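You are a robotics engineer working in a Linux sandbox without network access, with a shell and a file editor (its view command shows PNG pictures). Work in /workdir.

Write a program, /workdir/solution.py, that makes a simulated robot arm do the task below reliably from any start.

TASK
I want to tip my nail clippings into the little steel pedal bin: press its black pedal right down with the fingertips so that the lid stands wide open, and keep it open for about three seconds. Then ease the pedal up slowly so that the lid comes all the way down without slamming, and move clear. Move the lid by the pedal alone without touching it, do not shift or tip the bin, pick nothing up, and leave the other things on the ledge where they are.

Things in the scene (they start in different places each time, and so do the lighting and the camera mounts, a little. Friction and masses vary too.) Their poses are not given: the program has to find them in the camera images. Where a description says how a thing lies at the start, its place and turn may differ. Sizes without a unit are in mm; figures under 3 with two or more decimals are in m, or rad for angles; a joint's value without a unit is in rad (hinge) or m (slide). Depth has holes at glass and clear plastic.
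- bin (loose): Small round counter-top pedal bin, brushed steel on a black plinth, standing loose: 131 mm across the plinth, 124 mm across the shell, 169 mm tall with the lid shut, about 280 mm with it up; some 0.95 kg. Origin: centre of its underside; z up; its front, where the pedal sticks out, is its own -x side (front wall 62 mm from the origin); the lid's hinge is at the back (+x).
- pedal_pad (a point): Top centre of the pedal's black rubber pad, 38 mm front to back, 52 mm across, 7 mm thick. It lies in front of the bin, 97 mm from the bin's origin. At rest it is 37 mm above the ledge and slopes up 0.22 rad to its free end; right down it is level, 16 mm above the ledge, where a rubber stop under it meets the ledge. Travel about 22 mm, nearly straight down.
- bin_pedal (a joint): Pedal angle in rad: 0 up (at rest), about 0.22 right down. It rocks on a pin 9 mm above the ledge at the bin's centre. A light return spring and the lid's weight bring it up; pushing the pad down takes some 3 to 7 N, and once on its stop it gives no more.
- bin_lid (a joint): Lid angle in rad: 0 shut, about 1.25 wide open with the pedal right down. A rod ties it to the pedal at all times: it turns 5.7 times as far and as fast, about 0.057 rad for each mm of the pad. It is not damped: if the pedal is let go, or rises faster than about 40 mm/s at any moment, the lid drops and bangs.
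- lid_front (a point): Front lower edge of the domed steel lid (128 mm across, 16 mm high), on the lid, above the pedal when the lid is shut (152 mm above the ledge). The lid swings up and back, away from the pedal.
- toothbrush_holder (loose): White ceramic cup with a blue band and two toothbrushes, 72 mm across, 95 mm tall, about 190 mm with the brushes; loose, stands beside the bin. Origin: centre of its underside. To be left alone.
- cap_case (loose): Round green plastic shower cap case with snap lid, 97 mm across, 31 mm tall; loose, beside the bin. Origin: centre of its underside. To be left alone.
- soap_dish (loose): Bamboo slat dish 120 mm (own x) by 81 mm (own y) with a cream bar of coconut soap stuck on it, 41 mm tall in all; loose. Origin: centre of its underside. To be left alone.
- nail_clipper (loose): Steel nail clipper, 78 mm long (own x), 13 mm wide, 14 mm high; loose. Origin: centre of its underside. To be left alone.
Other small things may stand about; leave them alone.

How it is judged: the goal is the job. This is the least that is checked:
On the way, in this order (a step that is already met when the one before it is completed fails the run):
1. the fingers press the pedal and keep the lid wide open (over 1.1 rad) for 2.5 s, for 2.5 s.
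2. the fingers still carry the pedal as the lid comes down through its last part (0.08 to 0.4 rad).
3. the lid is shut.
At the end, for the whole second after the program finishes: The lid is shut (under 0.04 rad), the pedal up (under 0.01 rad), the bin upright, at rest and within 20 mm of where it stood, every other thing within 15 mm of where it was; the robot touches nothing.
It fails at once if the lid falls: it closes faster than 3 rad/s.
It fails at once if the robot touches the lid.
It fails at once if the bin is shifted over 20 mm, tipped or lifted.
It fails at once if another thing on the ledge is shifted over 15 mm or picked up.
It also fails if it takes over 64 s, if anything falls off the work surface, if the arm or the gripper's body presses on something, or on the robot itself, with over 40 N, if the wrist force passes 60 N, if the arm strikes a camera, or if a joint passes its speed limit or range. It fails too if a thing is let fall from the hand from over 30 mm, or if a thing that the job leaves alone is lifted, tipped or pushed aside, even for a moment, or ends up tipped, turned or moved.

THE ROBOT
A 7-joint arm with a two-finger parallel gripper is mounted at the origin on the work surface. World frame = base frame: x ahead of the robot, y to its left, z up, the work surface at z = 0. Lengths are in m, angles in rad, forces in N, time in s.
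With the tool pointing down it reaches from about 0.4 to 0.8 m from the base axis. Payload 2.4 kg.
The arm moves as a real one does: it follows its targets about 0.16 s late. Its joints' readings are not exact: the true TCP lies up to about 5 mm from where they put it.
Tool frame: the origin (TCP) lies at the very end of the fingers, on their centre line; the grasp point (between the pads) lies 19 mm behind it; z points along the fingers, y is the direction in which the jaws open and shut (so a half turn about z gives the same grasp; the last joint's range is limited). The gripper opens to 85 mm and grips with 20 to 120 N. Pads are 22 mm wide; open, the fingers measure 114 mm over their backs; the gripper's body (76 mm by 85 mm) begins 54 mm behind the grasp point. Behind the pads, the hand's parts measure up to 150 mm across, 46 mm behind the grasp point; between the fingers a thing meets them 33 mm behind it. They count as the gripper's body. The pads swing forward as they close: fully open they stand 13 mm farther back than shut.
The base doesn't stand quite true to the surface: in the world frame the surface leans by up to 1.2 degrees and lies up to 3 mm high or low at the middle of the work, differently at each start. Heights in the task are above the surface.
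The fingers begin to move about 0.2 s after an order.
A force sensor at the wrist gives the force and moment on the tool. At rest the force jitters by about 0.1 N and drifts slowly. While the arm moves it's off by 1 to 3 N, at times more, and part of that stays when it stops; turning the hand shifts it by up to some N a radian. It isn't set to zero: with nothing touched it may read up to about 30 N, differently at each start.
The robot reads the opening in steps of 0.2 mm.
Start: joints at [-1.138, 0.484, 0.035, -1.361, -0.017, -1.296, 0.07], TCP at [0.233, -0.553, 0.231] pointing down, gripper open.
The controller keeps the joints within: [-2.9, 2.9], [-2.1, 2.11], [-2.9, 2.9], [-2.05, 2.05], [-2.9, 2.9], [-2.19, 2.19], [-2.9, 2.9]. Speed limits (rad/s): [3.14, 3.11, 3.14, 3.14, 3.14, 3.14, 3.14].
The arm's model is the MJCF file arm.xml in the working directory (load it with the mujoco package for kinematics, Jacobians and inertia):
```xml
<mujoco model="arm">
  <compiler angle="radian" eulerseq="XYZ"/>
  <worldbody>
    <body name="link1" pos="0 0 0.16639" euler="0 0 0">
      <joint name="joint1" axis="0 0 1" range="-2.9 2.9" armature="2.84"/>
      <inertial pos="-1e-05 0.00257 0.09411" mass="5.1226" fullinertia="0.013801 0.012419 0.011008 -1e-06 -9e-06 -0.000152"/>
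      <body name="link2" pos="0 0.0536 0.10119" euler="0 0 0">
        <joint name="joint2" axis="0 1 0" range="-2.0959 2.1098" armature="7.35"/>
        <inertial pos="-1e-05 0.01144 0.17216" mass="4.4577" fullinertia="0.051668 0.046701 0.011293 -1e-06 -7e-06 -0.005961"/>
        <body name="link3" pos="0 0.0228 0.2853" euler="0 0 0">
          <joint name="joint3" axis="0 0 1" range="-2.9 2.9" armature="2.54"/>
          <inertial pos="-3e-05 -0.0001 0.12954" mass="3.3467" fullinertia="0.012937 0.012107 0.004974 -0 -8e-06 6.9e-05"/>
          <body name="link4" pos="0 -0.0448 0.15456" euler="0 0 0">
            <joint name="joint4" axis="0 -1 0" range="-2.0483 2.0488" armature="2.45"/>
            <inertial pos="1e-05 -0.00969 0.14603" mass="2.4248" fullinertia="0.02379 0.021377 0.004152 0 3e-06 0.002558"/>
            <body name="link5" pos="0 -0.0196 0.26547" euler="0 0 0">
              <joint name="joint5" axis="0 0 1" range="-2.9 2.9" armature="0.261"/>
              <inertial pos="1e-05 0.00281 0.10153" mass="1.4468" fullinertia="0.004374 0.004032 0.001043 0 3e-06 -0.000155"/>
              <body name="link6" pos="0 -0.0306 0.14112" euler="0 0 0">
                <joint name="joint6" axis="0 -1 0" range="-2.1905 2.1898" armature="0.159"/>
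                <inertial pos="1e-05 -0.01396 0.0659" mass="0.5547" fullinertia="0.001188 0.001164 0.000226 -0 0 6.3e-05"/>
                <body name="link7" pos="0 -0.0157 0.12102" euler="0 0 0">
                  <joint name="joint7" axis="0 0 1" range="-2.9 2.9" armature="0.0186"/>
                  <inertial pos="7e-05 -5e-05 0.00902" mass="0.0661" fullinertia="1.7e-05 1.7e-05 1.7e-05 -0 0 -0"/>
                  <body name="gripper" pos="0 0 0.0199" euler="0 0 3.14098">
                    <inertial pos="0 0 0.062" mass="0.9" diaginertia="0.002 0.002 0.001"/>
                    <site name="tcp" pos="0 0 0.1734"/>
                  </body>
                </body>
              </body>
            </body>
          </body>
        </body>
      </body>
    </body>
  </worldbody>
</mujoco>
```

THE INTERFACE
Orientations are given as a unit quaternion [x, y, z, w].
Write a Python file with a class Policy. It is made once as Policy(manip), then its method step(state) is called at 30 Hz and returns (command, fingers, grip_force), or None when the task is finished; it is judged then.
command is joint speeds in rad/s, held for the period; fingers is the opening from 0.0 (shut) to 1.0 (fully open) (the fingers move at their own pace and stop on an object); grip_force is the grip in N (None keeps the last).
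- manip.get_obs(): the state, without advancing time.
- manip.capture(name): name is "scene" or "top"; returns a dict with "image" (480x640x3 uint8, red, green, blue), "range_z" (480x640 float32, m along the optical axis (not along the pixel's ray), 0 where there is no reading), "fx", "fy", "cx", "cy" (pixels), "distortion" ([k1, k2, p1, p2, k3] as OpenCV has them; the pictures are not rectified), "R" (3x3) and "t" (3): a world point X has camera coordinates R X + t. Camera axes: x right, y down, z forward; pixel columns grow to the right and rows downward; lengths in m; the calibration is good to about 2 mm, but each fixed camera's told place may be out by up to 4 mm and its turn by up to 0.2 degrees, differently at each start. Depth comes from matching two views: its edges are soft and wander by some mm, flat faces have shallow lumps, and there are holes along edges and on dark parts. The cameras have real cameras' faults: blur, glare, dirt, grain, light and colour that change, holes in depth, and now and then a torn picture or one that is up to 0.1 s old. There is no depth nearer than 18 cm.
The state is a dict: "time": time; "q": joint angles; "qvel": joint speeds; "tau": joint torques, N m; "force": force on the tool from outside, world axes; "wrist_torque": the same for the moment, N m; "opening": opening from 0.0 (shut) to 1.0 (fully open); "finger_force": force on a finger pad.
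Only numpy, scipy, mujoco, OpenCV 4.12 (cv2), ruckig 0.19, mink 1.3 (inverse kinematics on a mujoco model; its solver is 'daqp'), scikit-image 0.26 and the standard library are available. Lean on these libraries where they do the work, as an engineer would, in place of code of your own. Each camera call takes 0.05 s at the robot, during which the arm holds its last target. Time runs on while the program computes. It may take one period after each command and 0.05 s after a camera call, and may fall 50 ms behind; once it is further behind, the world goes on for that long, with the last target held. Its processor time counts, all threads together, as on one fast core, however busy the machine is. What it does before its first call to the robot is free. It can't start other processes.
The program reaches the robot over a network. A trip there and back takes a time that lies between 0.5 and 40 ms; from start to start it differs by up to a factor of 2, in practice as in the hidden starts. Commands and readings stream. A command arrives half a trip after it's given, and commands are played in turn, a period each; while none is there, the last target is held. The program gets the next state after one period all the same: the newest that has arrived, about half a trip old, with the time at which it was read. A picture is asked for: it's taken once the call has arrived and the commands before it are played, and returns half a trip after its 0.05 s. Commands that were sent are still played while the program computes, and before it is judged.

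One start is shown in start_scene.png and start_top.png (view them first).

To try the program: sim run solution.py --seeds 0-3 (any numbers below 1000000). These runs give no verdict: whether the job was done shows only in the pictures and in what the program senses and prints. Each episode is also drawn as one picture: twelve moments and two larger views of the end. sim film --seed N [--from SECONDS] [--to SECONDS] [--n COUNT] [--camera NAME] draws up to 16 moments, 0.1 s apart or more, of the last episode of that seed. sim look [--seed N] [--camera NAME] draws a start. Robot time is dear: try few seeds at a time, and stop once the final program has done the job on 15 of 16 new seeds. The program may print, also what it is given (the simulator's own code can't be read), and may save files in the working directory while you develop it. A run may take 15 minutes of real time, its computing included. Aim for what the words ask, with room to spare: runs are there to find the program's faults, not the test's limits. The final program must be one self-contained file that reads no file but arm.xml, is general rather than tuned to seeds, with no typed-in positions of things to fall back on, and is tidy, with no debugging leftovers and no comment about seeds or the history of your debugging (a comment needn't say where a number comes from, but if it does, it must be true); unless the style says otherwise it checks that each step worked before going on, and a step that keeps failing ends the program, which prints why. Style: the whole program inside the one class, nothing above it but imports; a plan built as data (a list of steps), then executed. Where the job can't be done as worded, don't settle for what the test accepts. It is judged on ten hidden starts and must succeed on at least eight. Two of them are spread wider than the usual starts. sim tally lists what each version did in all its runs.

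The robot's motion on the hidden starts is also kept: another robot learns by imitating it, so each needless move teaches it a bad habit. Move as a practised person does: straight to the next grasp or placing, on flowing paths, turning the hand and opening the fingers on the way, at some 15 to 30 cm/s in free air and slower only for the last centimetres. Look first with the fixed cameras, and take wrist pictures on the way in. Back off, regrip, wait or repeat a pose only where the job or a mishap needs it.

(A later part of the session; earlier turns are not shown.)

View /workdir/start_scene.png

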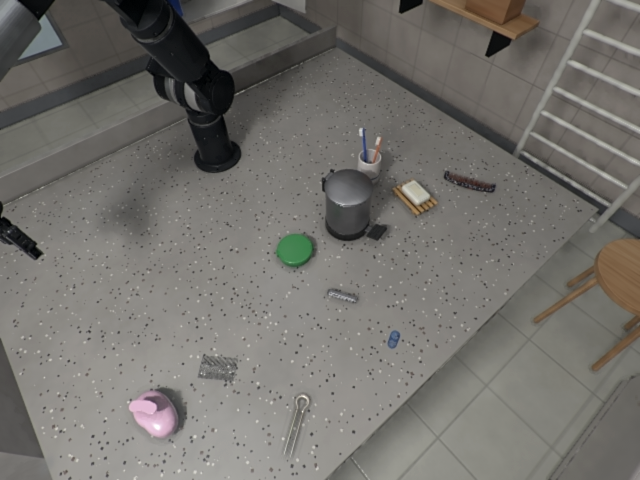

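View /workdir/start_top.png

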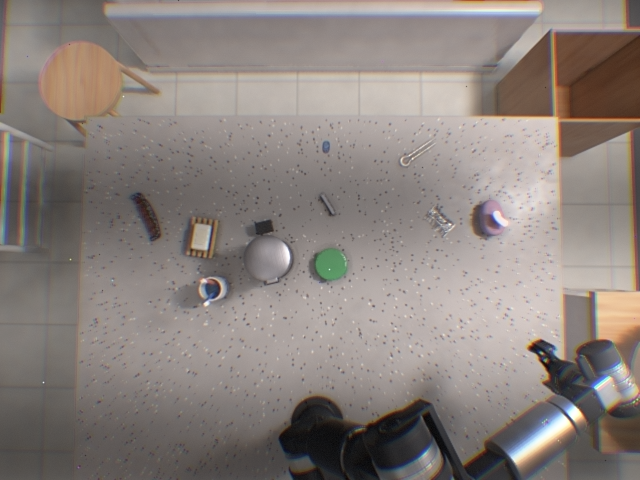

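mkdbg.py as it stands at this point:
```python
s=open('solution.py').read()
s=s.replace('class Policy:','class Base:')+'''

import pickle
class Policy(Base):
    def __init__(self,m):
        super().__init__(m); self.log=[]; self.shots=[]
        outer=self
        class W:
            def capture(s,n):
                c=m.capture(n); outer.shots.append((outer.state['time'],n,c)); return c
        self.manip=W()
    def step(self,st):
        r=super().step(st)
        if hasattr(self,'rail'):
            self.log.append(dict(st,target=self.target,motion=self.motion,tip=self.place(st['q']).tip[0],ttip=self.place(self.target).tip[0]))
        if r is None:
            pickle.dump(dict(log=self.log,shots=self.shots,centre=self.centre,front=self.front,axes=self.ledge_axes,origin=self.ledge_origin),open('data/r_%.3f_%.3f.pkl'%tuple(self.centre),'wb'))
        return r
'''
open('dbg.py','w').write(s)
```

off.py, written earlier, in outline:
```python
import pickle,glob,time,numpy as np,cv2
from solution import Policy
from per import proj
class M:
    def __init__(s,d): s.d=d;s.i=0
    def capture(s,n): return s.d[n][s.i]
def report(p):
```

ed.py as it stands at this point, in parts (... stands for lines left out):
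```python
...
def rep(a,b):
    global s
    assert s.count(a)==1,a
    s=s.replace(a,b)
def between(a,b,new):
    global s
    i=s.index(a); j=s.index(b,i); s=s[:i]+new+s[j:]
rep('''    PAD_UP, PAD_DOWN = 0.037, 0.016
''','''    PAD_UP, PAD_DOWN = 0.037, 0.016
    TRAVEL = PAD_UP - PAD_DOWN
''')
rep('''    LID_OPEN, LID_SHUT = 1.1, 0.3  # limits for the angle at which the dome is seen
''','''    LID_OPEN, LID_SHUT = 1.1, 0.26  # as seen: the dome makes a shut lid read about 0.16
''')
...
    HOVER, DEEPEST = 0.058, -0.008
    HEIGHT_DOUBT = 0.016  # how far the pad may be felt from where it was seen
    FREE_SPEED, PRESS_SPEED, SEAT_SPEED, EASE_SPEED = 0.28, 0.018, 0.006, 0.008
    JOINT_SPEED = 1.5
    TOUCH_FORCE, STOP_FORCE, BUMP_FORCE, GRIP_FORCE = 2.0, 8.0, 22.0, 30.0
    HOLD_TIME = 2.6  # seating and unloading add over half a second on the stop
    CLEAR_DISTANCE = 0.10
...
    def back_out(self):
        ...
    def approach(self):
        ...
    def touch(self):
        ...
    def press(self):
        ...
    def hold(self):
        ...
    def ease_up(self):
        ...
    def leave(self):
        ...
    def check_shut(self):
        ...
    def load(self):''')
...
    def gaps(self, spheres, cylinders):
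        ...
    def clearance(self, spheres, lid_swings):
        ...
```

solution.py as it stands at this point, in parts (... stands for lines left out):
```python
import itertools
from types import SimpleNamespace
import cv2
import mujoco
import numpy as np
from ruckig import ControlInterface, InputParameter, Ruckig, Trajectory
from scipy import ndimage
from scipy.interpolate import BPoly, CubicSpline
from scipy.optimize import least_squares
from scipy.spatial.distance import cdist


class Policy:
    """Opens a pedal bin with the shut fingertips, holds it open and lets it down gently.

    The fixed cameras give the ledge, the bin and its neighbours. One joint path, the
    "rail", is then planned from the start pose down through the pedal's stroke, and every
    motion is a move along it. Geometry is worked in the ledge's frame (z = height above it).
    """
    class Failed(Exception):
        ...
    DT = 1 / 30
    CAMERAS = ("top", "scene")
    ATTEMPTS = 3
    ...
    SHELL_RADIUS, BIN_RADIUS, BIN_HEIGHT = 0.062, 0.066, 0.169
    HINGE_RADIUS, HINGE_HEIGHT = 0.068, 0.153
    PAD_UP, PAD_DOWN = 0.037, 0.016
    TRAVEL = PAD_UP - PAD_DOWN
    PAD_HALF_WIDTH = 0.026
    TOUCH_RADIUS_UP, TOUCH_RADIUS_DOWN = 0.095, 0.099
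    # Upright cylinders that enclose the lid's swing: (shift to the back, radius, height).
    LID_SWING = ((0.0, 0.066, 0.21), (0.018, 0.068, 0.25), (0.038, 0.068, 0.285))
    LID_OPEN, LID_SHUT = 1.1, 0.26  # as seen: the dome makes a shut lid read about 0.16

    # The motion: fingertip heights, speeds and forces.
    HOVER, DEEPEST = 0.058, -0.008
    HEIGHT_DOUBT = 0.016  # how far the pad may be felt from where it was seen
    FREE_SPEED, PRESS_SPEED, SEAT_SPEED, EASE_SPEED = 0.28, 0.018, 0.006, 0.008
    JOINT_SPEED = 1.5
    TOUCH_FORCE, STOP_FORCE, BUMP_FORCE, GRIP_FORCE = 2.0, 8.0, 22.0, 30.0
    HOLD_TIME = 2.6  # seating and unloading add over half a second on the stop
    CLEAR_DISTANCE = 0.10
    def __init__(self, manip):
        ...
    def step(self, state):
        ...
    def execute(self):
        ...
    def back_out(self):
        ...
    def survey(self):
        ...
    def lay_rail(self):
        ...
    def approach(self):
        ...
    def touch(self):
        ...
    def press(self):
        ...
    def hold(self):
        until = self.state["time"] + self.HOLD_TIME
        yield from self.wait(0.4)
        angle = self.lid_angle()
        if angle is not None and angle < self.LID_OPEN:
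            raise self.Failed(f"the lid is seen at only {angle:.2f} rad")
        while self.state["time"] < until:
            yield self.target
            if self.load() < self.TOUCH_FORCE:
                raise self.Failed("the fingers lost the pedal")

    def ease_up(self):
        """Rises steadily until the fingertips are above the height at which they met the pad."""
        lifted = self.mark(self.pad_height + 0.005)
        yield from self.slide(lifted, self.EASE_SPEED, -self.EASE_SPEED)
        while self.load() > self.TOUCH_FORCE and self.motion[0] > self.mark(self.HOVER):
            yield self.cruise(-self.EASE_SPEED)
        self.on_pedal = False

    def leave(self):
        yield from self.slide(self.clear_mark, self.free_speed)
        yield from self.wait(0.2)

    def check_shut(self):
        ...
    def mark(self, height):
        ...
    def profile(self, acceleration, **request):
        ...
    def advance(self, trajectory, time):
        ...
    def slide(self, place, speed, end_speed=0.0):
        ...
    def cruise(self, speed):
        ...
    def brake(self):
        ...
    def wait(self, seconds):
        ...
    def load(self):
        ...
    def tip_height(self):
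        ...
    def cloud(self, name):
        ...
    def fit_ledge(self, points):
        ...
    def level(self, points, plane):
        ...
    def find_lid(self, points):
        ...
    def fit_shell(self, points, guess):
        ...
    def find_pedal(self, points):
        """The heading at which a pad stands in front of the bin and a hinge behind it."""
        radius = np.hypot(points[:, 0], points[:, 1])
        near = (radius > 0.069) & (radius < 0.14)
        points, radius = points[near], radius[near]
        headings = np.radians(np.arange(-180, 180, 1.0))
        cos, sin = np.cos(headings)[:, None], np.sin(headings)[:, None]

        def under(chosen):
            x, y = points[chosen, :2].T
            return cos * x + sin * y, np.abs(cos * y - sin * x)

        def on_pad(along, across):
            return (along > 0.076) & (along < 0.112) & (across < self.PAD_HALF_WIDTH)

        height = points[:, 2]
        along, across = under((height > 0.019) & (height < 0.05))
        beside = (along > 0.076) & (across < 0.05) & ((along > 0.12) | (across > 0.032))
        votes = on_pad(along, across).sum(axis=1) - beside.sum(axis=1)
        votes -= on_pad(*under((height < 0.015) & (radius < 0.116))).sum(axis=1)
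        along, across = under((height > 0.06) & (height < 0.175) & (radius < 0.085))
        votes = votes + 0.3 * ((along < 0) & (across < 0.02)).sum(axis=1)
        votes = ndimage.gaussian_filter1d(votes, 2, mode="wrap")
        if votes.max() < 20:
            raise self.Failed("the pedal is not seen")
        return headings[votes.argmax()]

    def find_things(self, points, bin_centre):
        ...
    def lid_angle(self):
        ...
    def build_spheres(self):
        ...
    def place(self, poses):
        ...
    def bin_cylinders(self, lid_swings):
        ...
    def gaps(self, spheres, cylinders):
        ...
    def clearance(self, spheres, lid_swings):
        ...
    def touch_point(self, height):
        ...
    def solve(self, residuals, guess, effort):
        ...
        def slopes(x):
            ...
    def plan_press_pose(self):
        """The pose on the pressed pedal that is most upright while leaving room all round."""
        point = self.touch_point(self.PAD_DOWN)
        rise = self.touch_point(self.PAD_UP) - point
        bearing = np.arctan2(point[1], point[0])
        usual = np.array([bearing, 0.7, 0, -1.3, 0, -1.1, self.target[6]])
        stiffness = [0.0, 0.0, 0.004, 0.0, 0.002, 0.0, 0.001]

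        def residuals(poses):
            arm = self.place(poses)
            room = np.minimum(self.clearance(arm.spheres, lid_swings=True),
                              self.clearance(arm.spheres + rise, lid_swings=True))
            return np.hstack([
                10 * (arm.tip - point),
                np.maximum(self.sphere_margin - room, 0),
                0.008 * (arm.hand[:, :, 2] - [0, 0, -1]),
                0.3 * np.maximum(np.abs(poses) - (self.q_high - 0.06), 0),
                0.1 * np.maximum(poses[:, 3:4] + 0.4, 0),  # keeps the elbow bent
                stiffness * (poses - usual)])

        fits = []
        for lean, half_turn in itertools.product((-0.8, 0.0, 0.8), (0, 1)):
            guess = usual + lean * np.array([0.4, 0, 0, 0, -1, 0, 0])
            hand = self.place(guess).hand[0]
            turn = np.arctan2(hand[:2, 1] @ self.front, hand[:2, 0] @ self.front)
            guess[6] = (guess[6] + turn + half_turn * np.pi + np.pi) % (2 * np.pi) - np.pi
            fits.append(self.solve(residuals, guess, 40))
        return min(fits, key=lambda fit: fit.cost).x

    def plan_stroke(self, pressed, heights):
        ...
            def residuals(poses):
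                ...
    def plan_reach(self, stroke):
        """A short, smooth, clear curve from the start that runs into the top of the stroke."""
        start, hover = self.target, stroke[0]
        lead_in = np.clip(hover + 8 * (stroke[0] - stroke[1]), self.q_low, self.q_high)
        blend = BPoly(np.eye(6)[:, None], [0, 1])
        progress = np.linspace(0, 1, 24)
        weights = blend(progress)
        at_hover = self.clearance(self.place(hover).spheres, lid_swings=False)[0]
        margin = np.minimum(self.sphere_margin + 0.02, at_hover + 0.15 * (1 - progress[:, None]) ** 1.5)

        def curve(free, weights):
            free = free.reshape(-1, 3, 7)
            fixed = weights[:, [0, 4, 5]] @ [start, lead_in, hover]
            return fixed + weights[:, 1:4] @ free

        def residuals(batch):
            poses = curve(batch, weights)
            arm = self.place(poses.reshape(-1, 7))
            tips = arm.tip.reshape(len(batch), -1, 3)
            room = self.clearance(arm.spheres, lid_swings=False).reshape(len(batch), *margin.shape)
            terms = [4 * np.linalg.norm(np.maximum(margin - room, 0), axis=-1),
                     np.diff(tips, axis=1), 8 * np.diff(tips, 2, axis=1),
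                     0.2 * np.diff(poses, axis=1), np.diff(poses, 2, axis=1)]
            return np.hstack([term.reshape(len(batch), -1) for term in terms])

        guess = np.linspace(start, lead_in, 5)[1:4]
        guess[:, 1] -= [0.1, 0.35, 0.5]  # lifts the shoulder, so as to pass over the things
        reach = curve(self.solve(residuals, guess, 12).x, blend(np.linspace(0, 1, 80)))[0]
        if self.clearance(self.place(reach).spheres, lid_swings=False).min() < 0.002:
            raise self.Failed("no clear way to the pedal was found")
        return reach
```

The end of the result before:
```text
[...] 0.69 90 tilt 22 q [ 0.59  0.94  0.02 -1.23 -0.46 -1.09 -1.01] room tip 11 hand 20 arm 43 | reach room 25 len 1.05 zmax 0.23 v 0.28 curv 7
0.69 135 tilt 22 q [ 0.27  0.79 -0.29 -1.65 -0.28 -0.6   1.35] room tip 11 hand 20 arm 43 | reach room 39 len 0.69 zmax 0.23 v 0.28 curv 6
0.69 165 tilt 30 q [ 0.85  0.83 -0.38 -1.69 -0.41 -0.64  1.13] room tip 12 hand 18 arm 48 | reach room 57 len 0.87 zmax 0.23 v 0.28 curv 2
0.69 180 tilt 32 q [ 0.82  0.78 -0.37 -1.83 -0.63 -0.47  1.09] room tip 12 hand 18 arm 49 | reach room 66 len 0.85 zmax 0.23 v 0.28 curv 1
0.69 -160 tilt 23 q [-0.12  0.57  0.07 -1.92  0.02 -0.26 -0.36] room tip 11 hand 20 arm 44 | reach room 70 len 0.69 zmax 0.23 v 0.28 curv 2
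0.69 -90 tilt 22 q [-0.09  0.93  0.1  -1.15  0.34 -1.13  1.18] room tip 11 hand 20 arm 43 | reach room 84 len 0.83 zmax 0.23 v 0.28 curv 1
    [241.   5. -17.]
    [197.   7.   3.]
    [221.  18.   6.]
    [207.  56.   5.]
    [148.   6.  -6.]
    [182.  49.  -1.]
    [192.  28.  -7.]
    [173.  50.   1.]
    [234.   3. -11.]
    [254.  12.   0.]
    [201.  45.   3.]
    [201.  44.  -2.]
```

```bash
cd /workdir; sed -i 's/0.002, 0.0, 0.001\]/0.002, 0.0, 0.002]/' solution.py; rm data/r_*; python mkdbg.py; sim run dbg.py --seeds 4-9,11 | grep -v drawn
cat > ev.py <<'E'
from off import *
import sys,os,io,contextlib
class Q:
    def __init__(s,sh): s.sh={n:c for _,n,c in sh}
    def capture(s,n): return s.sh[n]
ims=[]
for f in sorted(glob.glob('data/r_*'),key=os.path.getmtime)[-int(sys.argv[1]):]:
    d=pickle.load(open(f,'rb')); S=d['shots']; L=d['log']; p=Policy(Q(S[:2]))
    with contextlib.redirect_stdout(io.StringIO()): p.survey()
    t=np.array([l['time'] for l in L]); F=np.array([l['force'] for l in L]); tip=np.array([l['tip'] for l in L]); q=np.array([l['q'] for l in L])
    i=np.argmax(tip[:,2]<.052); F=F-F[i]; lo=tip[:,2].argmin(); v=np.gradient(tip[:,2],t)
    k=(F[:,2]>1.5)&(tip[:,2]<.05); stop=np.median(tip[(F[:,2]>9),2])
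    a=[]
    for sh in (S[2:4],S[-2:]):
        p.manip=Q(sh); p.state=L[np.argmin(abs(t-sh[0][0]))]; a.append(p.lid_angle())
    c=[]
    for sh in (S[:2],S[-2:]):
        p.manip=Q(sh); c.append(p.fit_shell(p.level(p.cloud('scene'),p.planes[1]),p.centre))
    room=p.clearance(p.place(q).spheres,False)
    print(f[7:-4],'hd %4.0f lid %.2f %.2f shift %.1f stop z %.1f rise %.0f on-stop %.1fs >1.1 %.1fs Fxy %.1f room %.0f/%.0f T %.1f'%(np.degrees(np.arctan2(*p.front[::-1])),*a,np.linalg.norm(c[0]-c[1])*1e3,stop*1e3,v[k].max()*1e3,np.ptp(t[tip[:,2]<stop+.0006]),np.ptp(t[tip[:,2]<stop+.0028]),np.linalg.norm(F[k,:2],axis=1).max(),room[:,17:25].min()*1e3,room[:,25:].min()*1e3,t[-1]))
    W=lambda X:np.array(X)@p.ledge_axes.T+p.ledge_origin
    r=[]
    for c in (S[3][2],S[2][2],None):
        if c is None: c=S[1][2]; im=cv2.absdiff(c['image'],S[-1][2]['image']); im=cv2.convertScaleAbs(im,alpha=3); w=120
        else: im=c['image']; w=70
        x,y=proj(c,W([[*(p.centre+.04*p.front),.09]]))[0].astype(int); r.append(cv2.resize(im[max(y-w,0):y+w,x-w:x+w,::-1],(320,320),interpolation=cv2.INTER_CUBIC))
    ims.append(np.hstack(r))
if len(ims)%2: ims.append(ims[0]*0)
for j in range(0,len(ims),8): cv2.imwrite('e%d.png'%(j//8),np.vstack([np.hstack(ims[i:i+2]) for i in range(j,min(j+8,len(ims)),2)]))
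E
python ev.py 7
```

View /workdir/e0.png

```text
seed 4: ran (16.57 s, 0.23 s of it while the program computed)
  peaks (forces smoothed over 0.04 s; joint_speed as a share of its limit): {'wrist_N': 15.78, 'joint_speed': 0.29}
  printed:
    Bin at [ 0.575 -0.   ], pedal heading 158 deg.
    Pedal on its stop after 23 mm.
    Done: the lid was held open and let down gently.
seed 5: ran (15.94 s, 0.23 s of it while the program computed)
  peaks (forces smoothed over 0.04 s; joint_speed as a share of its limit): {'wrist_N': 14.8, 'joint_speed': 0.14}
  printed:
    Bin at [0.531 0.203], pedal heading -48 deg.
    Pedal on its stop after 20 mm.
    Done: the lid was held open and let down gently.
seed 6: ran (15.61 s, 0.27 s of it while the program computed)
  peaks (forces smoothed over 0.04 s; joint_speed as a share of its limit): {'wrist_N': 15.84, 'joint_speed': 0.14}
  printed:
    Bin at [0.618 0.028], pedal heading -165 deg.
    Pedal on its stop after 22 mm.
    Done: the lid was held open and let down gently.
seed 7: ran (16.07 s, 0.27 s of it while the program computed)
  peaks (forces smoothed over 0.04 s; joint_speed as a share of its limit): {'wrist_N': 16.36, 'joint_speed': 0.36}
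  printed:
    Bin at [0.52  0.005], pedal heading 161 deg.
    Pedal on its stop after 21 mm.
    Done: the lid was held open and let down gently.
seed 8: ran (15.24 s, 0.26 s of it while the program computed)
  peaks (forces smoothed over 0.04 s; joint_speed as a share of its limit): {'wrist_N': 16.82, 'joint_speed': 0.2}
  printed:
    Bin at [0.559 0.147], pedal heading -128 deg.
    Pedal on its stop after 21 mm.
    Done: the lid was held open and let down gently.
seed 9: ran (15.94 s, 0.23 s of it while the program computed)
  peaks (forces smoothed over 0.04 s; joint_speed as a share of its limit): {'wrist_N': 12.76, 'joint_speed': 0.14}
  printed:
    Bin at [0.585 0.005], pedal heading -11 deg.
    Pedal on its stop after 20 mm.
    Done: the lid was held open and let down gently.
seed 11: ran (15.81 s, 0.28 s of it while the program computed)
  peaks (forces smoothed over 0.04 s; joint_speed as a share of its limit): {'wrist_N': 17.32, 'joint_speed': 0.33}
  printed:
    Bin at [ 0.556 -0.017], pedal heading -174 deg.
    Pedal on its stop after 23 mm.
    Done: the lid was held open and let down gently.
7 run
0.618_0.028 hd -165 lid 1.36 0.16 shift 1.5 stop z 16.9 rise 12 on-stop 3.4s >1.1 4.0s Fxy 2.7 room 18/17 T 14.2
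0.520_0.005 hd  161 lid 1.36 0.16 shift 0.6 stop z 11.9 rise 12 on-stop 3.3s >1.1 3.8s Fxy 4.5 room 11/17 T 14.6
0.531_0.203 hd  -48 lid 1.21 0.15 shift 0.3 stop z 13.3 rise 14 on-stop 3.5s >1.1 3.9s Fxy 3.1 room 10/19 T 14.5
0.575_-0.000 hd  158 lid 1.36 0.16 shift 0.2 stop z 14.2 rise 12 on-stop 3.3s >1.1 4.0s Fxy 3.3 room 16/17 T 15.1
0.559_0.147 hd -128 lid 1.34 0.17 shift 0.5 stop z 19.0 rise 11 on-stop 3.4s >1.1 3.9s Fxy 3.3 room 11/19 T 13.8
0.585_0.005 hd  -11 lid 1.29 0.16 shift 2.4 stop z 15.1 rise 17 on-stop 3.6s >1.1 3.8s Fxy 2.9 room 11/19 T 14.5
0.556_-0.017 hd -174 lid 1.38 0.15 shift 0.9 stop z 15.2 rise 11 on-stop 3.3s >1.1 4.0s Fxy 4.0 room 16/17 T 14.4
```

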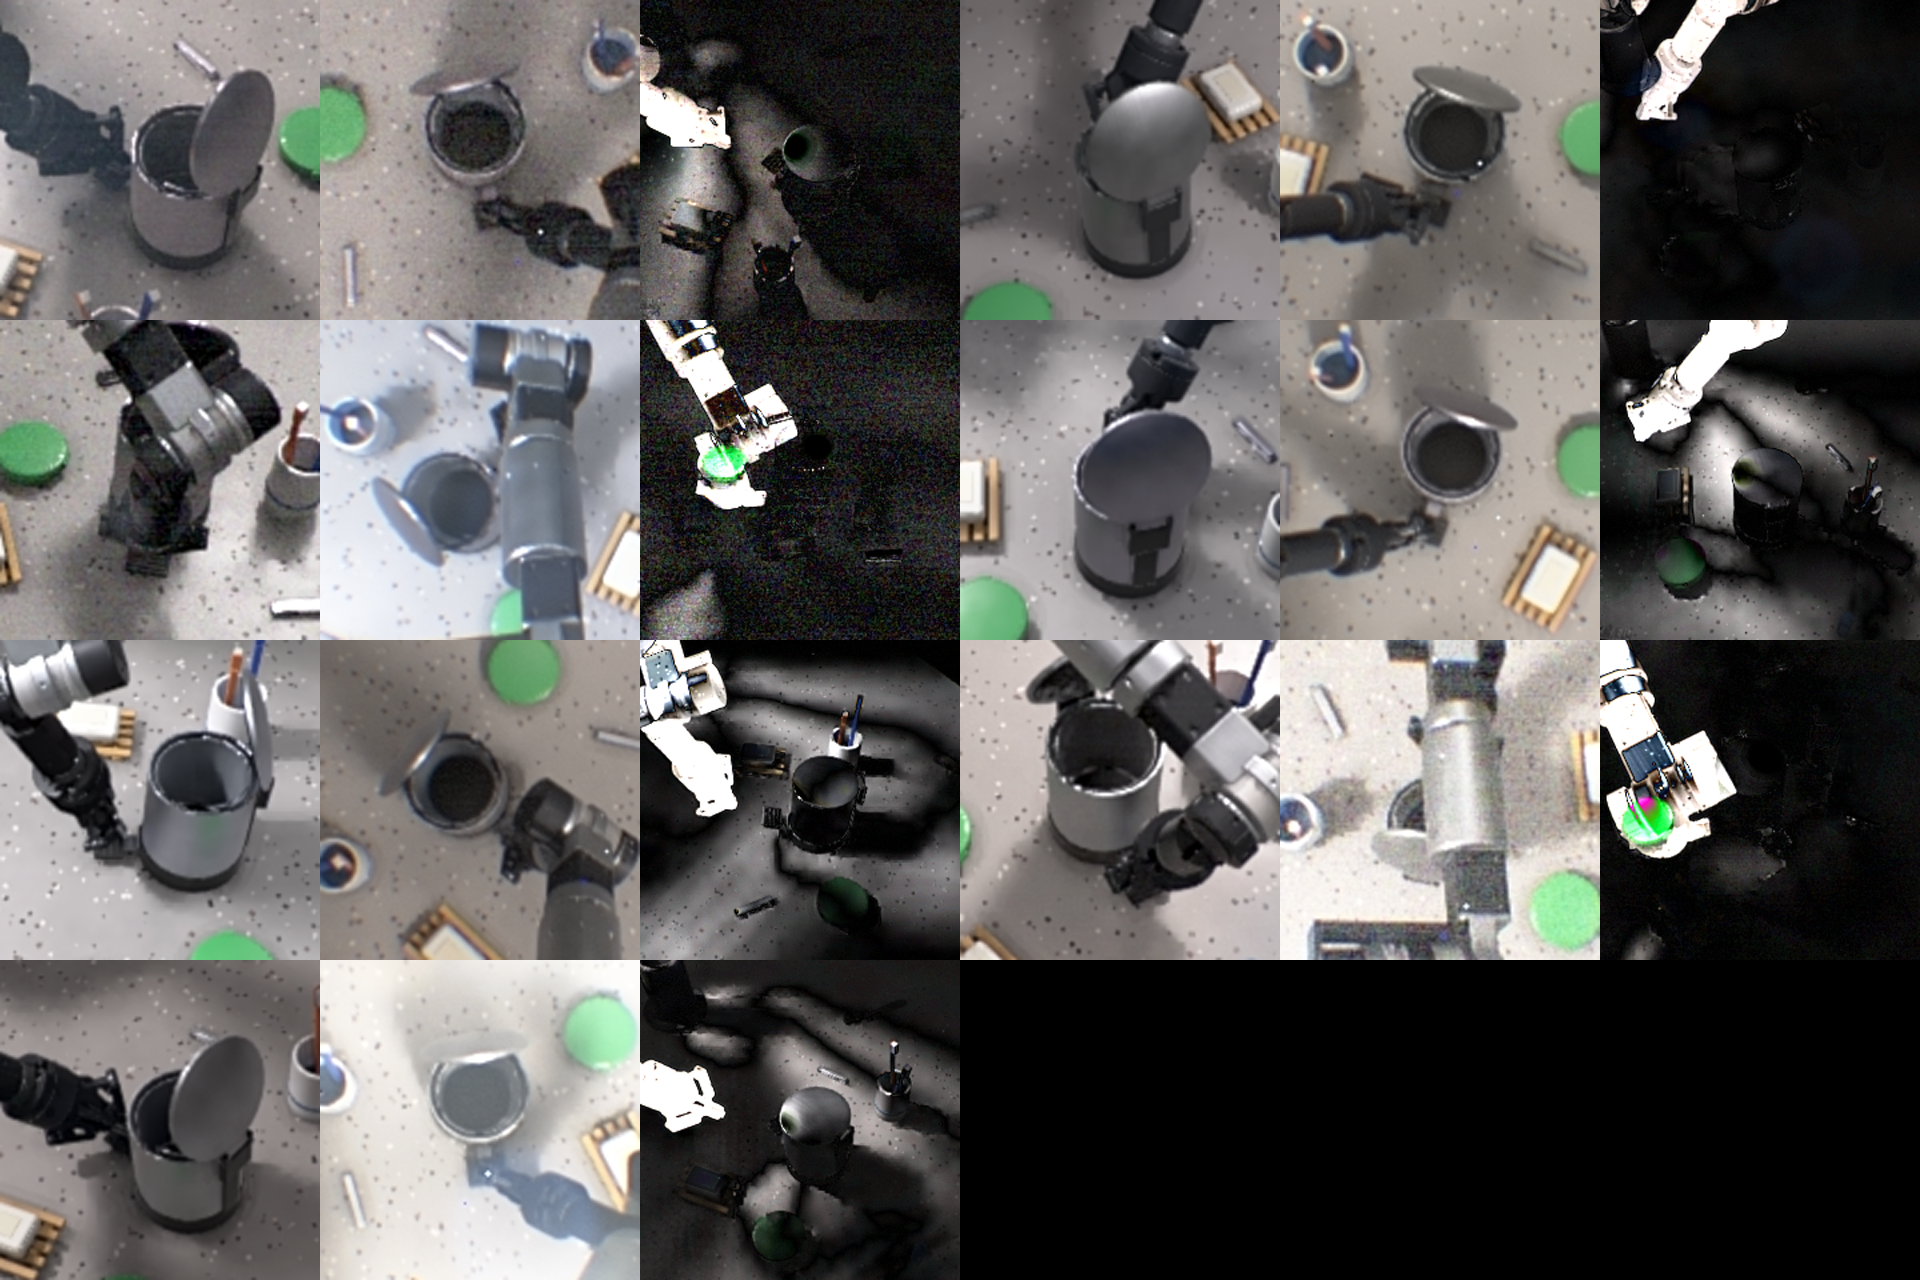

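```bash
cd /workdir; cat > ed2.py <<'E'
exec(open('ed.py').read().split("rep('''    PAD_UP")[0])
rep('''    LID_OPEN, LID_SHUT = 1.1, 0.26  # as seen: the dome makes a shut lid read about 0.16
''','''    # Coarse limits for the lid's angle as seen: the dome makes a shut lid read about 0.16.
    LID_OPEN, LID_SHUT = 1.0, 0.26
''')
rep('''            raise self.Failed(f"the lid is seen at only {angle:.2f} rad")
''','''            raise self.Failed(f"the lid is seen at only {angle:.2f} rad")
        print("Lid hidden from the cameras." if angle is None else f"Lid seen open, {angle:.2f} rad.")
''')
rep('''        yield from self.slide(lifted, self.EASE_SPEED, -self.EASE_SPEED)
''','''        carried = {}
        for goal in self.slide(lifted, self.EASE_SPEED, -self.EASE_SPEED):
            yield goal
            if self.load() > self.TOUCH_FORCE / 2:
                carried[self.state["time"]] = self.tip_height()
''')
rep('''            yield self.cruise(-self.EASE_SPEED)
        self.on_pedal = False
''','''            yield self.cruise(-self.EASE_SPEED)
        self.on_pedal = False
        times, heights = list(carried), list(carried.values())
        if len(heights) < 2 or heights[-1] - heights[0] < 0.7 * self.TRAVEL:
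            raise self.Failed("the pedal did not come up with the fingers")
        print(f"Pedal carried up {1000 * (heights[-1] - heights[0]):.0f} mm, "
              f"at {1000 * np.gradient(heights, times).max():.0f} mm/s at most.")
''')
rep("        point = self.touch_point(self.PAD_DOWN)\n        rise","        point = self.touch_point(self.PAD_DOWN)\n        rise")
rep('''        margin = np.minimum(self.sphere_margin + 0.02, at_hover + 0.15 * (1 - progress[:, None]) ** 1.5)
''','''        margin = np.minimum(self.sphere_margin + 0.02,
                            at_hover + 0.15 * (1 - progress[:, None]) ** 1.5)
''')
rep('''        def under(chosen):
''','''        def turned(chosen):
''')
s=s.replace("under((","turned((")
rep('''        height = points[:, 2]
''','''        # Raised points on the pad and tall ones on the hinge vote for a heading;
        # raised points beside the pad and bare ledge in its place vote against it.
        height = points[:, 2]
''')
open('solution.py','w').write(s)
E
python ed2.py; sed 's/^class Policy:/class Base:/' solution.py > inj.py; cat >> inj.py <<'E'

class Policy(Base):
    n=0
    def find_pedal(self,p):
        self.n+=1
        return super().find_pedal(p)+(0.6 if self.n==1 else 0)
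    def find_things(self,p,c):
        t=super().find_things(p,c); return t[np.linalg.norm(t[:,:2]-c,axis=1)>.125]
E
sim run inj.py --seeds 2; cat solution.py
```

```text
seed 2: ran (30.57 s, 0.57 s of it while the program computed)
  peaks (forces smoothed over 0.04 s; joint_speed as a share of its limit): {'wrist_N': 11.16, 'joint_speed': 0.12}
  printed:
    Bin at [ 0.618 -0.051], pedal heading -16 deg.
    Attempt 1: could not touch the pad: nothing was felt where the pad should be.
    Bin at [ 0.618 -0.051], pedal heading -50 deg.
    Pedal on its stop after 19 mm.
    Lid seen open, 1.29 rad.
    Pedal carried up 20 mm, at 16 mm/s at most.
    Done: the lid was held open and let down gently.
seed 2 drawn, picture: /workdir/pics/film_24_2.png
1 run
import itertools
from types import SimpleNamespace

import cv2
import mujoco
import numpy as np
from ruckig import ControlInterface, InputParameter, Ruckig, Trajectory
from scipy import ndimage
from scipy.interpolate import BPoly, CubicSpline
from scipy.optimize import least_squares
from scipy.spatial.distance import cdist


class Policy:
    """Opens a pedal bin with the shut fingertips, holds it open and lets it down gently.

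    The fixed cameras give the ledge, the bin and its neighbours. One joint path, the
    "rail", is then planned from the start pose down through the pedal's stroke, and every
    motion is a move along it. Geometry is worked in the ledge's frame (z = height above it).
    """

    class Failed(Exception):
        """A step did not work; the message says why."""

    DT = 1 / 30
    CAMERAS = ("top", "scene")
    ATTEMPTS = 3

    # The bin: radii are measured from its axis, heights from the ledge.
    SHELL_RADIUS, BIN_RADIUS, BIN_HEIGHT = 0.062, 0.066, 0.169
    HINGE_RADIUS, HINGE_HEIGHT = 0.068, 0.153
    PAD_UP, PAD_DOWN = 0.037, 0.016
    TRAVEL = PAD_UP - PAD_DOWN
    PAD_HALF_WIDTH = 0.026
    TOUCH_RADIUS_UP, TOUCH_RADIUS_DOWN = 0.095, 0.099
    # Upright cylinders that enclose the lid's swing: (shift to the back, radius, height).
    LID_SWING = ((0.0, 0.066, 0.21), (0.018, 0.068, 0.25), (0.038, 0.068, 0.285))
    # Coarse limits for the lid's angle as seen: the dome makes a shut lid read about 0.16.
    LID_OPEN, LID_SHUT = 1.0, 0.26

    # The motion: fingertip heights, speeds and forces.
    HOVER, DEEPEST = 0.058, -0.008
    HEIGHT_DOUBT = 0.016  # how far the pad may be felt from where it was seen
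    FREE_SPEED, PRESS_SPEED, SEAT_SPEED, EASE_SPEED = 0.28, 0.018, 0.006, 0.008
    JOINT_SPEED = 1.5
    TOUCH_FORCE, STOP_FORCE, BUMP_FORCE, GRIP_FORCE = 2.0, 8.0, 22.0, 30.0
    HOLD_TIME = 2.6  # seating and unloading add over half a second on the stop
    CLEAR_DISTANCE = 0.10

    def __init__(self, manip):
        self.manip = manip
        self.model = mujoco.MjModel.from_xml_path("arm.xml")
        self.data = mujoco.MjData(self.model)
        self.q_low, self.q_high = (self.model.jnt_range + [0.04, -0.04]).T
        self.links = [self.model.body(name).id for name in ("link4", "link6", "gripper")]
        self.build_spheres()
        self.rays = {}
        self.state = self.target = None
        self.fingers = 1.0
        self.motion = (0.0, 0.0, 0.0)  # place, speed and acceleration along the rail
        self.on_pedal = False
        self.plan = [
            ("find the bin", self.survey),
            ("plan the reach", self.lay_rail),
            ("reach the pedal", self.approach),
            ("touch the pad", self.touch),
            ("press the pedal down", self.press),
            ("hold the lid open", self.hold),
            ("ease the pedal up", self.ease_up),
            ("move clear", self.leave),
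            ("check the lid is shut", self.check_shut),
        ]
        self.program = self.execute()

    def step(self, state):
        self.state = state
        if self.target is None:
            self.target = np.array(state["q"])
        goal = next(self.program, None)
        if goal is None:
            return None
        command = (goal - self.target) / self.DT
        self.target = goal
        return command, self.fingers, self.GRIP_FORCE

    def execute(self):
        """Runs the plan; after a mishap, backs out gently and begins it again.

        A step that moves the arm yields one joint target per period.
        """
        for attempt in range(1, self.ATTEMPTS + 1):
            try:
                for name, action in self.plan:
                    yield from action() or ()
            except self.Failed as why:
                print(f"Attempt {attempt}: could not {name}: {why}.")
                yield from self.back_out()
            else:
                print("Done: the lid was held open and let down gently.")
                return
        print(f"Giving up after {self.ATTEMPTS} attempts.")

    def back_out(self):
        yield from self.brake()
        if self.on_pedal:
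            yield from self.slide(self.mark(self.HOVER), self.EASE_SPEED, -self.EASE_SPEED)
            self.on_pedal = False
        if self.motion[0] > 1e-6:
            yield from self.slide(0.0, self.free_speed)
        yield from self.wait(0.3)

    # ------------------------------------------------------------------ steps

    def survey(self):
        """Finds the ledge, the bin's axis, the way its pedal faces and the things about it."""
        clouds = [self.cloud(name) for name in self.CAMERAS]
        self.planes = [self.fit_ledge(points) for points in clouds]
        a, b, c = np.mean(self.planes, axis=0)
        up = np.array([-a, -b, 1]) / np.linalg.norm([a, b, 1])
        ahead = np.array([1, 0, a]) / np.hypot(1, a)
        self.ledge_axes = np.c_[ahead, np.cross(up, ahead), up]
        self.ledge_origin = np.array([0, 0, c])
        top, side = (self.level(*view) for view in zip(clouds, self.planes))

        from_top = self.find_lid(top)
        from_side = self.fit_shell(side, from_top)
        self.centre = (from_top + from_side) / 2
        heading = self.find_pedal(np.vstack([top - [*from_top, 0], side - [*from_side, 0]]))
        self.front = np.array([np.cos(heading), np.sin(heading)])
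        self.things = self.find_things(top, from_top)
        print(f"Bin at {self.centre.round(3)}, pedal heading {np.degrees(heading):.0f} deg.")

    def lay_rail(self):
        """Joins the reach and the stroke in one spline over the fingertip's path length."""
        heights = np.linspace(self.HOVER, self.DEEPEST, 14)
        stroke = self.plan_stroke(self.plan_press_pose(), heights)
        reach = self.plan_reach(stroke)
        path = np.vstack([reach[:-1], stroke])
        arm = self.place(path)
        length = np.r_[0, np.cumsum(np.linalg.norm(np.diff(arm.tip, axis=0), axis=1))]
        self.rail = CubicSpline(length, path)
        self.stroke_heights, self.stroke_marks = heights[::-1], length[::-1][:len(heights)]
        self.free_speed = min(self.FREE_SPEED, self.JOINT_SPEED / np.abs(self.rail(length, 1)).max())
        room = self.gaps(arm.spheres, self.bin_cylinders(lid_swings=False)).min(axis=1)
        self.clear_mark = length[room > self.CLEAR_DISTANCE].max(initial=0.0)

    def approach(self):
        self.fingers = 0.0
        unloaded = self.state["force"]
        for goal in self.slide(self.mark(self.HOVER), self.free_speed, self.PRESS_SPEED):
            yield goal
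            if np.linalg.norm(self.state["force"] - unloaded) > self.BUMP_FORCE:
                raise self.Failed("the hand met something on the way")
        if self.state["opening"] > 0.1:
            raise self.Failed("the fingers did not shut")

    def touch(self):
        """Zeroes the force reading on the way down, and goes on until the pad is felt."""
        self.on_pedal = True
        free = []
        for _ in range(12):
            yield self.cruise(self.PRESS_SPEED)
            free.append(self.state["force"])
        self.unloaded = np.median(free[5:], axis=0)
        felt = []
        while len(felt) < 4:
            yield self.cruise(self.PRESS_SPEED)
            felt = felt + [self.tip_height()] if self.load() > self.TOUCH_FORCE else []
            if not felt and self.tip_height() < self.PAD_UP - self.HEIGHT_DOUBT:
                raise self.Failed("nothing was felt where the pad should be")
        self.pad_height = felt[0]

    def press(self):
        """Goes down until the pedal's stop is felt, slowing for the last millimetres."""
        slow_mark = self.mark(self.pad_height - self.TRAVEL + 0.002)
        while True:
            depth = self.pad_height - self.tip_height()
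            if depth > 0.7 * self.TRAVEL and self.load() > self.STOP_FORCE:
                break
            if self.load() > self.BUMP_FORCE:
                raise self.Failed(f"the fingers were stopped after {1000 * depth:.0f} mm")
            if depth > 1.4 * self.TRAVEL or self.motion[0] > self.mark(self.DEEPEST) - 0.001:
                raise self.Failed("the pedal's stop was not felt")
            yield self.cruise(self.PRESS_SPEED if self.motion[0] < slow_mark else self.SEAT_SPEED)
        yield from self.brake()
        print(f"Pedal on its stop after {1000 * depth:.0f} mm.")

    def hold(self):
        until = self.state["time"] + self.HOLD_TIME
        yield from self.wait(0.4)
        angle = self.lid_angle()
        if angle is not None and angle < self.LID_OPEN:
            raise self.Failed(f"the lid is seen at only {angle:.2f} rad")
        print("Lid hidden from the cameras." if angle is None else f"Lid seen open, {angle:.2f} rad.")
        while self.state["time"] < until:
            yield self.target
            if self.load() < self.TOUCH_FORCE:
                raise self.Failed("the fingers lost the pedal")

    def ease_up(self):
        """Rises steadily until the fingertips are above the height at which they met the pad."""
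        lifted = self.mark(self.pad_height + 0.005)
        carried = {}
        for goal in self.slide(lifted, self.EASE_SPEED, -self.EASE_SPEED):
            yield goal
            if self.load() > self.TOUCH_FORCE / 2:
                carried[self.state["time"]] = self.tip_height()
        while self.load() > self.TOUCH_FORCE and self.motion[0] > self.mark(self.HOVER):
            yield self.cruise(-self.EASE_SPEED)
        self.on_pedal = False
        times, heights = list(carried), list(carried.values())
        if len(heights) < 2 or heights[-1] - heights[0] < 0.7 * self.TRAVEL:
            raise self.Failed("the pedal did not come up with the fingers")
        print(f"Pedal carried up {1000 * (heights[-1] - heights[0]):.0f} mm, "
              f"at {1000 * np.gradient(heights, times).max():.0f} mm/s at most.")

    def leave(self):
        yield from self.slide(self.clear_mark, self.free_speed)
        yield from self.wait(0.2)

    def check_shut(self):
        angle = self.lid_angle()
        if angle is None:
            raise self.Failed("the lid is not seen")
        if angle > self.LID_SHUT:
            raise self.Failed(f"the lid is seen at {angle:.2f} rad")

    # ------------------------------------------------------------------ motion on the rail

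    def mark(self, height):
        """The place on the rail at which the fingertips are at this height."""
        return float(np.interp(height, self.stroke_heights, self.stroke_marks))

    def profile(self, acceleration, **request):
        """A jerk-limited motion along the rail, starting from the present one."""
        wish, trajectory = InputParameter(1), Trajectory(1)
        wish.current_position, wish.current_velocity, wish.current_acceleration = (
            [value] for value in self.motion)
        wish.max_acceleration, wish.max_jerk = [acceleration], [3.0]
        for key, value in request.items():
            setattr(wish, key, value)
        Ruckig(1).calculate(wish, trajectory)
        return trajectory

    def advance(self, trajectory, time):
        self.motion = tuple(value[0] for value in trajectory.at_time(time))
        return self.rail(self.motion[0])

    def slide(self, place, speed, end_speed=0.0):
        trajectory = self.profile(0.5, target_position=[place], max_velocity=[speed],
                                  target_velocity=[end_speed])
        for tick in range(int(np.ceil(trajectory.duration / self.DT))):
            yield self.advance(trajectory, (tick + 1) * self.DT)

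    def cruise(self, speed):
        """One period of heading for a steady speed."""
        trajectory = self.profile(0.5, control_interface=ControlInterface.Velocity,
                                  target_velocity=[speed])
        return self.advance(trajectory, self.DT)

    def brake(self):
        while abs(self.motion[1]) > 1e-6:
            yield self.cruise(0.0)

    def wait(self, seconds):
        yield from [self.target] * round(seconds / self.DT)

    def load(self):
        """The upward force on the fingertips."""
        return float((self.state["force"] - self.unloaded) @ self.ledge_axes[:, 2])

    def tip_height(self):
        return float(self.place(self.state["q"]).tip[0, 2])

    # ------------------------------------------------------------------ perception

    def cloud(self, name):
        """World points seen by a camera, without the smeared ones along depth edges."""
        shot = self.manip.capture(name)
        depth = shot["range_z"]
        if name not in self.rays:
            matrix = np.array([[shot["fx"], 0, shot["cx"]], [0, shot["fy"], shot["cy"]], [0, 0, 1]])
            pixels = np.indices(depth.shape, np.float32)[::-1].reshape(2, -1).T.copy()
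            flat = cv2.undistortPoints(pixels[:, None], matrix, np.array(shot["distortion"]))
            self.rays[name] = cv2.convertPointsToHomogeneous(flat).reshape(*depth.shape, 3)
        window = np.ones((3, 3), np.uint8)
        nearest = cv2.erode(np.where(depth > 0, depth, np.float32(9)), window)
        good = (depth > 0) & (cv2.dilate(depth, window) - nearest < 0.045)
        points = (self.rays[name][good] * depth[good, None] - shot["t"]) @ np.array(shot["R"])
        distance = np.hypot(points[:, 0], points[:, 1])
        return points[(distance > 0.15) & (distance < 1.0) & (points[:, 2] > -0.04)]

    def fit_ledge(self, points):
        """The plane z = a x + b y + c of the ledge."""
        points = points[::9]
        rows = np.c_[points[:, :2], np.ones(len(points))]
        plane = np.zeros(3)
        for tolerance in (0.03, 0.012, 0.007, 0.005):
            on = np.abs(rows @ plane - points[:, 2]) < tolerance
            if on.sum() < 500:
                raise self.Failed("the ledge is not seen")
            plane = np.linalg.lstsq(rows[on], points[on, 2], rcond=None)[0]
        return plane

    def level(self, points, plane):
        """Ledge coordinates, with heights taken from the camera's own view of the ledge."""
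        local = (points - self.ledge_origin) @ self.ledge_axes
        local[:, 2] = points[:, 2] - points[:, :2] @ plane[:2] - plane[2]
        return local

    def find_lid(self, points):
        """The centre of the lid-sized disc that lies at the lid's height."""
        cell = 0.005
        lid = points[np.abs(points[:, 2] - 0.162) < 0.018, :2]
        edges = np.arange(-1.0, 1.0, cell)
        filled = (np.histogram2d(*lid.T, bins=[edges, edges])[0] > 0).astype(np.float32)
        radius = np.hypot(*np.mgrid[-20:21, -20:21]) * cell
        disc, ring = radius < 0.058, (radius > 0.078) & (radius < 0.1)
        match = cv2.filter2D(filled, -1, disc / disc.sum() - ring / ring.sum())
        if match.max() < 0.5:
            raise self.Failed("no shut lid is seen")
        centre = edges[list(np.unravel_index(match.argmax(), match.shape))] + cell / 2
        for _ in range(6):
            centre = lid[np.linalg.norm(lid - centre, axis=1) < 0.069].mean(axis=0)
        return centre

    def fit_shell(self, points, guess):
        """The bin's axis from the part of its wall that a slanting view shows."""
        near = np.linalg.norm(points[:, :2] - guess, axis=1) < 0.08
        wall = points[near & (points[:, 2] > 0.05) & (points[:, 2] < 0.135), :2]
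        if len(wall) < 100:
            return guess
        centre = least_squares(lambda c: np.linalg.norm(wall - c, axis=1) - self.SHELL_RADIUS,
                               guess, loss="cauchy", f_scale=0.002).x
        if np.linalg.norm(centre - guess) > 0.02:
            raise self.Failed("the cameras disagree about where the bin stands")
        return centre

    def find_pedal(self, points):
        """The heading at which a pad stands in front of the bin and a hinge behind it."""
        radius = np.hypot(points[:, 0], points[:, 1])
        near = (radius > 0.069) & (radius < 0.14)
        points, radius = points[near], radius[near]
        headings = np.radians(np.arange(-180, 180, 1.0))
        cos, sin = np.cos(headings)[:, None], np.sin(headings)[:, None]

        def turned(chosen):
            x, y = points[chosen, :2].T
            return cos * x + sin * y, np.abs(cos * y - sin * x)

        def on_pad(along, across):
            return (along > 0.076) & (along < 0.112) & (across < self.PAD_HALF_WIDTH)

        # Raised points on the pad and tall ones on the hinge vote for a heading;
        # raised points beside the pad and bare ledge in its place vote against it.
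        height = points[:, 2]
        along, across = turned((height > 0.019) & (height < 0.05))
        beside = (along > 0.076) & (across < 0.05) & ((along > 0.12) | (across > 0.032))
        votes = on_pad(along, across).sum(axis=1) - beside.sum(axis=1)
        votes -= on_pad(*turned((height < 0.015) & (radius < 0.116))).sum(axis=1)
        along, across = turned((height > 0.06) & (height < 0.175) & (radius < 0.085))
        votes = votes + 0.3 * ((along < 0) & (across < 0.02)).sum(axis=1)
        votes = ndimage.gaussian_filter1d(votes, 2, mode="wrap")
        if votes.max() < 20:
            raise self.Failed("the pedal is not seen")
        return headings[votes.argmax()]

    def find_things(self, points, bin_centre):
        """Upright cylinders (x, y, radius, height) round whatever stands near the bin."""
        offset = points[:, :2] - bin_centre
        distance = np.linalg.norm(offset, axis=1)
        along = offset @ self.front
        pedal = (along > 0) & (along < 0.125) & (distance ** 2 - along ** 2 < 0.04 ** 2)
        points = points[(distance > 0.09) & (distance < 0.45) & ~pedal
                        & (points[:, 2] > 0.018) & (points[:, 2] < 0.22)]
        cells = ((points[:, :2] - bin_centre + 0.46) / 0.005).astype(int)
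        grid = np.zeros((185, 185), bool)
        grid[tuple(cells.T)] = True
        labels, count = ndimage.label(ndimage.binary_dilation(grid, iterations=2))
        owner = labels[tuple(cells.T)]
        things = []
        for label in range(1, count + 1):
            blob = points[owner == label]
            if len(blob) < 25:
                continue
            centre, radius = cv2.minEnclosingCircle(blob[:, :2].astype(np.float32))
            height = np.percentile(blob[:, 2], 95)
            if height > 0.075:  # the cup: its thin brushes are often missed by the depth
                radius, height = max(radius, 0.055), 0.2
            things.append((*centre, radius, height))
        return np.reshape(things, (-1, 4))

    def lid_angle(self):
        """The angle about the hinge at which the lid is seen, or None if it is hidden."""
        spheres = self.place(self.state["q"]).spheres[0]
        angles = []
        for name, plane in zip(self.CAMERAS, self.planes):
            points = self.level(self.cloud(name), plane)
            offset = points[:, :2] - self.centre
            along, across = offset @ self.front, offset @ [-self.front[1], self.front[0]]
            out, up = along + self.HINGE_RADIUS, points[:, 2] - self.HINGE_HEIGHT
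            reach = np.hypot(out, up)
            lid = (np.abs(across) < 0.035) & (reach > 0.06) & (reach < 0.115) & (up > 0)
            off_arm = (cdist(points[lid], spheres) - self.sphere_radius).min(axis=1) > 0.015
            angles.extend(np.arctan2(up[lid], out[lid])[off_arm])
        return float(np.median(angles)) if len(angles) > 60 else None

    # ------------------------------------------------------------------ planning

    def build_spheres(self):
        """Covers forearm, wrist and shut hand with spheres: (link, x, y, z, radius, margin)."""
        tcp = self.model.site("tcp").pos[2]
        spheres = [(0, 0, y, 0, 0.065, 0.04) for y in (0, 0.08)]
        spheres += [(0, 0, -0.02, z, 0.05, 0.035) for z in np.linspace(0.08, 0.36, 8)]
        spheres += [(1, 0, y, 0, 0.048, 0.035) for y in (-0.01, 0.03, 0.07)]
        spheres += [(1, 0, -0.016, z, 0.046, 0.025) for z in (0.04, 0.07, 0.1, 0.13)]
        # The hand, in fours: (distance behind the tips, half size in x and y, radius, margin).
        hand = [(0.008, 0.011, 0.009, 0.008, 0.008), (0.03, 0.011, 0.015, 0.01, 0.012),
                (0.052, 0.02, 0.033, 0.012, 0.018), (0.07, 0.016, 0.048, 0.012, 0.02),
                (0.09, 0.016, 0.064, 0.014, 0.02), (0.091, 0.038, 0.043, 0.018, 0.02),
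                (0.118, 0.038, 0.043, 0.02, 0.022), (0.145, 0.038, 0.043, 0.026, 0.024),
                (0.17, 0.04, 0.043, 0.03, 0.025)]
        for (back, x, y, radius, margin), sx, sy in itertools.product(hand, (-1, 1), (-1, 1)):
            spheres.append((2, sx * (x - radius), sy * (y - radius), tcp - back, radius, margin))
        spheres = np.array(spheres)
        self.sphere_link, self.sphere_place = spheres[:, 0].astype(int), spheres[:, 1:4]
        self.sphere_radius, self.sphere_margin = spheres[:, 4:].T

    def place(self, poses):
        """For each joint pose: the hand's axes, the fingertips' lowest point, the spheres."""
        poses = np.atleast_2d(poses)
        origins, axes = np.empty((len(poses), 3, 3)), np.empty((len(poses), 3, 9))
        for row, q in enumerate(poses):
            self.data.qpos[:] = q
            mujoco.mj_kinematics(self.model, self.data)
            origins[row], axes[row] = self.data.xpos[self.links], self.data.xmat[self.links]
        origins = (origins - self.ledge_origin) @ self.ledge_axes
        axes = self.ledge_axes.T @ axes.reshape(-1, 3, 3, 3)
        hand = axes[:, 2]
        corner = -np.tanh(hand[:, 2] / 0.15) * [0.011, 0.007, 0] + self.model.site("tcp").pos
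        tip = origins[:, 2] + np.einsum("nij,nj->ni", hand, corner)
        spheres = origins[:, self.sphere_link] + np.einsum(
            "nsij,sj->nsi", axes[:, self.sphere_link], self.sphere_place)
        return SimpleNamespace(hand=hand, tip=tip, spheres=spheres)

    def bin_cylinders(self, lid_swings):
        parts = self.LID_SWING if lid_swings else [(0.0, self.BIN_RADIUS, self.BIN_HEIGHT)]
        return np.array([(*(self.centre - back * self.front), radius, height)
                         for back, radius, height in parts])

    def gaps(self, spheres, cylinders):
        """Each sphere's distance from the nearest of some upright cylinders."""
        x, y, radius, height = cylinders.T
        beside = np.sqrt((spheres[..., :1] - x) ** 2 + (spheres[..., 1:2] - y) ** 2) - radius
        above = spheres[..., 2:] - height
        distance = np.where((beside > 0) & (above > 0), np.sqrt(beside ** 2 + above ** 2),
                            np.maximum(beside, above))
        return distance.min(axis=-1) - self.sphere_radius

    def clearance(self, spheres, lid_swings):
        """Each sphere's distance from the ledge, the bin and the other things."""
        cylinders = np.vstack([self.things, self.bin_cylinders(lid_swings)])
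        return np.minimum(self.gaps(spheres, cylinders), spheres[..., 2] - self.sphere_radius)

    def touch_point(self, height):
        """Where the fingertips go at a height: over the pad, then along with its swing."""
        radius = np.interp(height, [self.PAD_DOWN, self.PAD_UP],
                           [self.TOUCH_RADIUS_DOWN, self.TOUCH_RADIUS_UP])
        return np.array([*(self.centre + radius * self.front), height])

    def solve(self, residuals, guess, effort):
        """Least squares over joint poses; `residuals` takes a whole batch of guesses at once."""
        def slopes(x):
            rows = residuals(np.vstack([x, x + 1e-5 * np.eye(len(x))]))
            return (rows[1:] - rows[0]).T / 1e-5

        low, high = (np.resize(limit, guess.size) for limit in (self.q_low, self.q_high))
        guess = np.clip(guess.ravel(), low + 0.01, high - 0.01)
        return least_squares(lambda x: residuals(x[None])[0], guess, slopes, (low, high),
                             ftol=1e-3, max_nfev=effort)

    def plan_press_pose(self):
        """The pose on the pressed pedal that is most upright while leaving room all round."""
        point = self.touch_point(self.PAD_DOWN)
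        rise = self.touch_point(self.PAD_UP) - point
        bearing = np.arctan2(point[1], point[0])
        usual = np.array([bearing, 0.7, 0, -1.3, 0, -1.1, self.target[6]])
        stiffness = [0.0, 0.0, 0.004, 0.0, 0.002, 0.0, 0.002]

        def residuals(poses):
            arm = self.place(poses)
            room = np.minimum(self.clearance(arm.spheres, lid_swings=True),
                              self.clearance(arm.spheres + rise, lid_swings=True))
            return np.hstack([
                10 * (arm.tip - point),
                np.maximum(self.sphere_margin - room, 0),
                0.008 * (arm.hand[:, :, 2] - [0, 0, -1]),
                0.3 * np.maximum(np.abs(poses) - (self.q_high - 0.06), 0),
                0.1 * np.maximum(poses[:, 3:4] + 0.4, 0),  # keeps the elbow bent
                stiffness * (poses - usual)])

        fits = []
        for lean, half_turn in itertools.product((-0.8, 0.0, 0.8), (0, 1)):
            guess = usual + lean * np.array([0.4, 0, 0, 0, -1, 0, 0])
            hand = self.place(guess).hand[0]
            turn = np.arctan2(hand[:2, 1] @ self.front, hand[:2, 0] @ self.front)
            guess[6] = (guess[6] + turn + half_turn * np.pi + np.pi) % (2 * np.pi) - np.pi
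            fits.append(self.solve(residuals, guess, 40))
        return min(fits, key=lambda fit: fit.cost).x

    def plan_stroke(self, pressed, heights):
        """Poses that carry the fingertips through the heights with the hand hardly turning."""
        hand = self.place(pressed).hand[0]
        stroke = []
        for height in heights:
            point = self.touch_point(height)

            def residuals(poses):
                arm = self.place(poses)
                return np.hstack([10 * (arm.tip - point), 0.1 * (arm.hand - hand).reshape(-1, 9),
                                  0.03 * (poses - pressed)])

            stroke.append(self.solve(residuals, stroke[-1] if stroke else pressed, 15).x)
        arm = self.place(stroke)
        if np.abs(arm.tip - [self.touch_point(height) for height in heights]).max() > 0.002:
            raise self.Failed("the pedal is out of reach")
        if self.clearance(arm.spheres[heights >= self.PAD_DOWN], lid_swings=True).min() < 0.002:
            raise self.Failed("there is no room for the hand at the pedal")
        return np.array(stroke)

    def plan_reach(self, stroke):
        """A short, smooth, clear curve from the start that runs into the top of the stroke."""
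        start, hover = self.target, stroke[0]
        lead_in = np.clip(hover + 8 * (stroke[0] - stroke[1]), self.q_low, self.q_high)
        blend = BPoly(np.eye(6)[:, None], [0, 1])
        progress = np.linspace(0, 1, 24)
        weights = blend(progress)
        at_hover = self.clearance(self.place(hover).spheres, lid_swings=False)[0]
        margin = np.minimum(self.sphere_margin + 0.02,
                            at_hover + 0.15 * (1 - progress[:, None]) ** 1.5)

        def curve(free, weights):
            free = free.reshape(-1, 3, 7)
            fixed = weights[:, [0, 4, 5]] @ [start, lead_in, hover]
            return fixed + weights[:, 1:4] @ free

        def residuals(batch):
            poses = curve(batch, weights)
            arm = self.place(poses.reshape(-1, 7))
            tips = arm.tip.reshape(len(batch), -1, 3)
            room = self.clearance(arm.spheres, lid_swings=False).reshape(len(batch), *margin.shape)
            terms = [4 * np.linalg.norm(np.maximum(margin - room, 0), axis=-1),
                     np.diff(tips, axis=1), 8 * np.diff(tips, 2, axis=1),
                     0.2 * np.diff(poses, axis=1), np.diff(poses, 2, axis=1)]
            return np.hstack([term.reshape(len(batch), -1) for term in terms])

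        guess = np.linspace(start, lead_in, 5)[1:4]
        guess[:, 1] -= [0.1, 0.35, 0.5]  # lifts the shoulder, so as to pass over the things
        reach = curve(self.solve(residuals, guess, 12).x, blend(np.linspace(0, 1, 80)))[0]
        if self.clearance(self.place(reach).spheres, lid_swings=False).min() < 0.002:
            raise self.Failed("no clear way to the pedal was found")
        return reach
```

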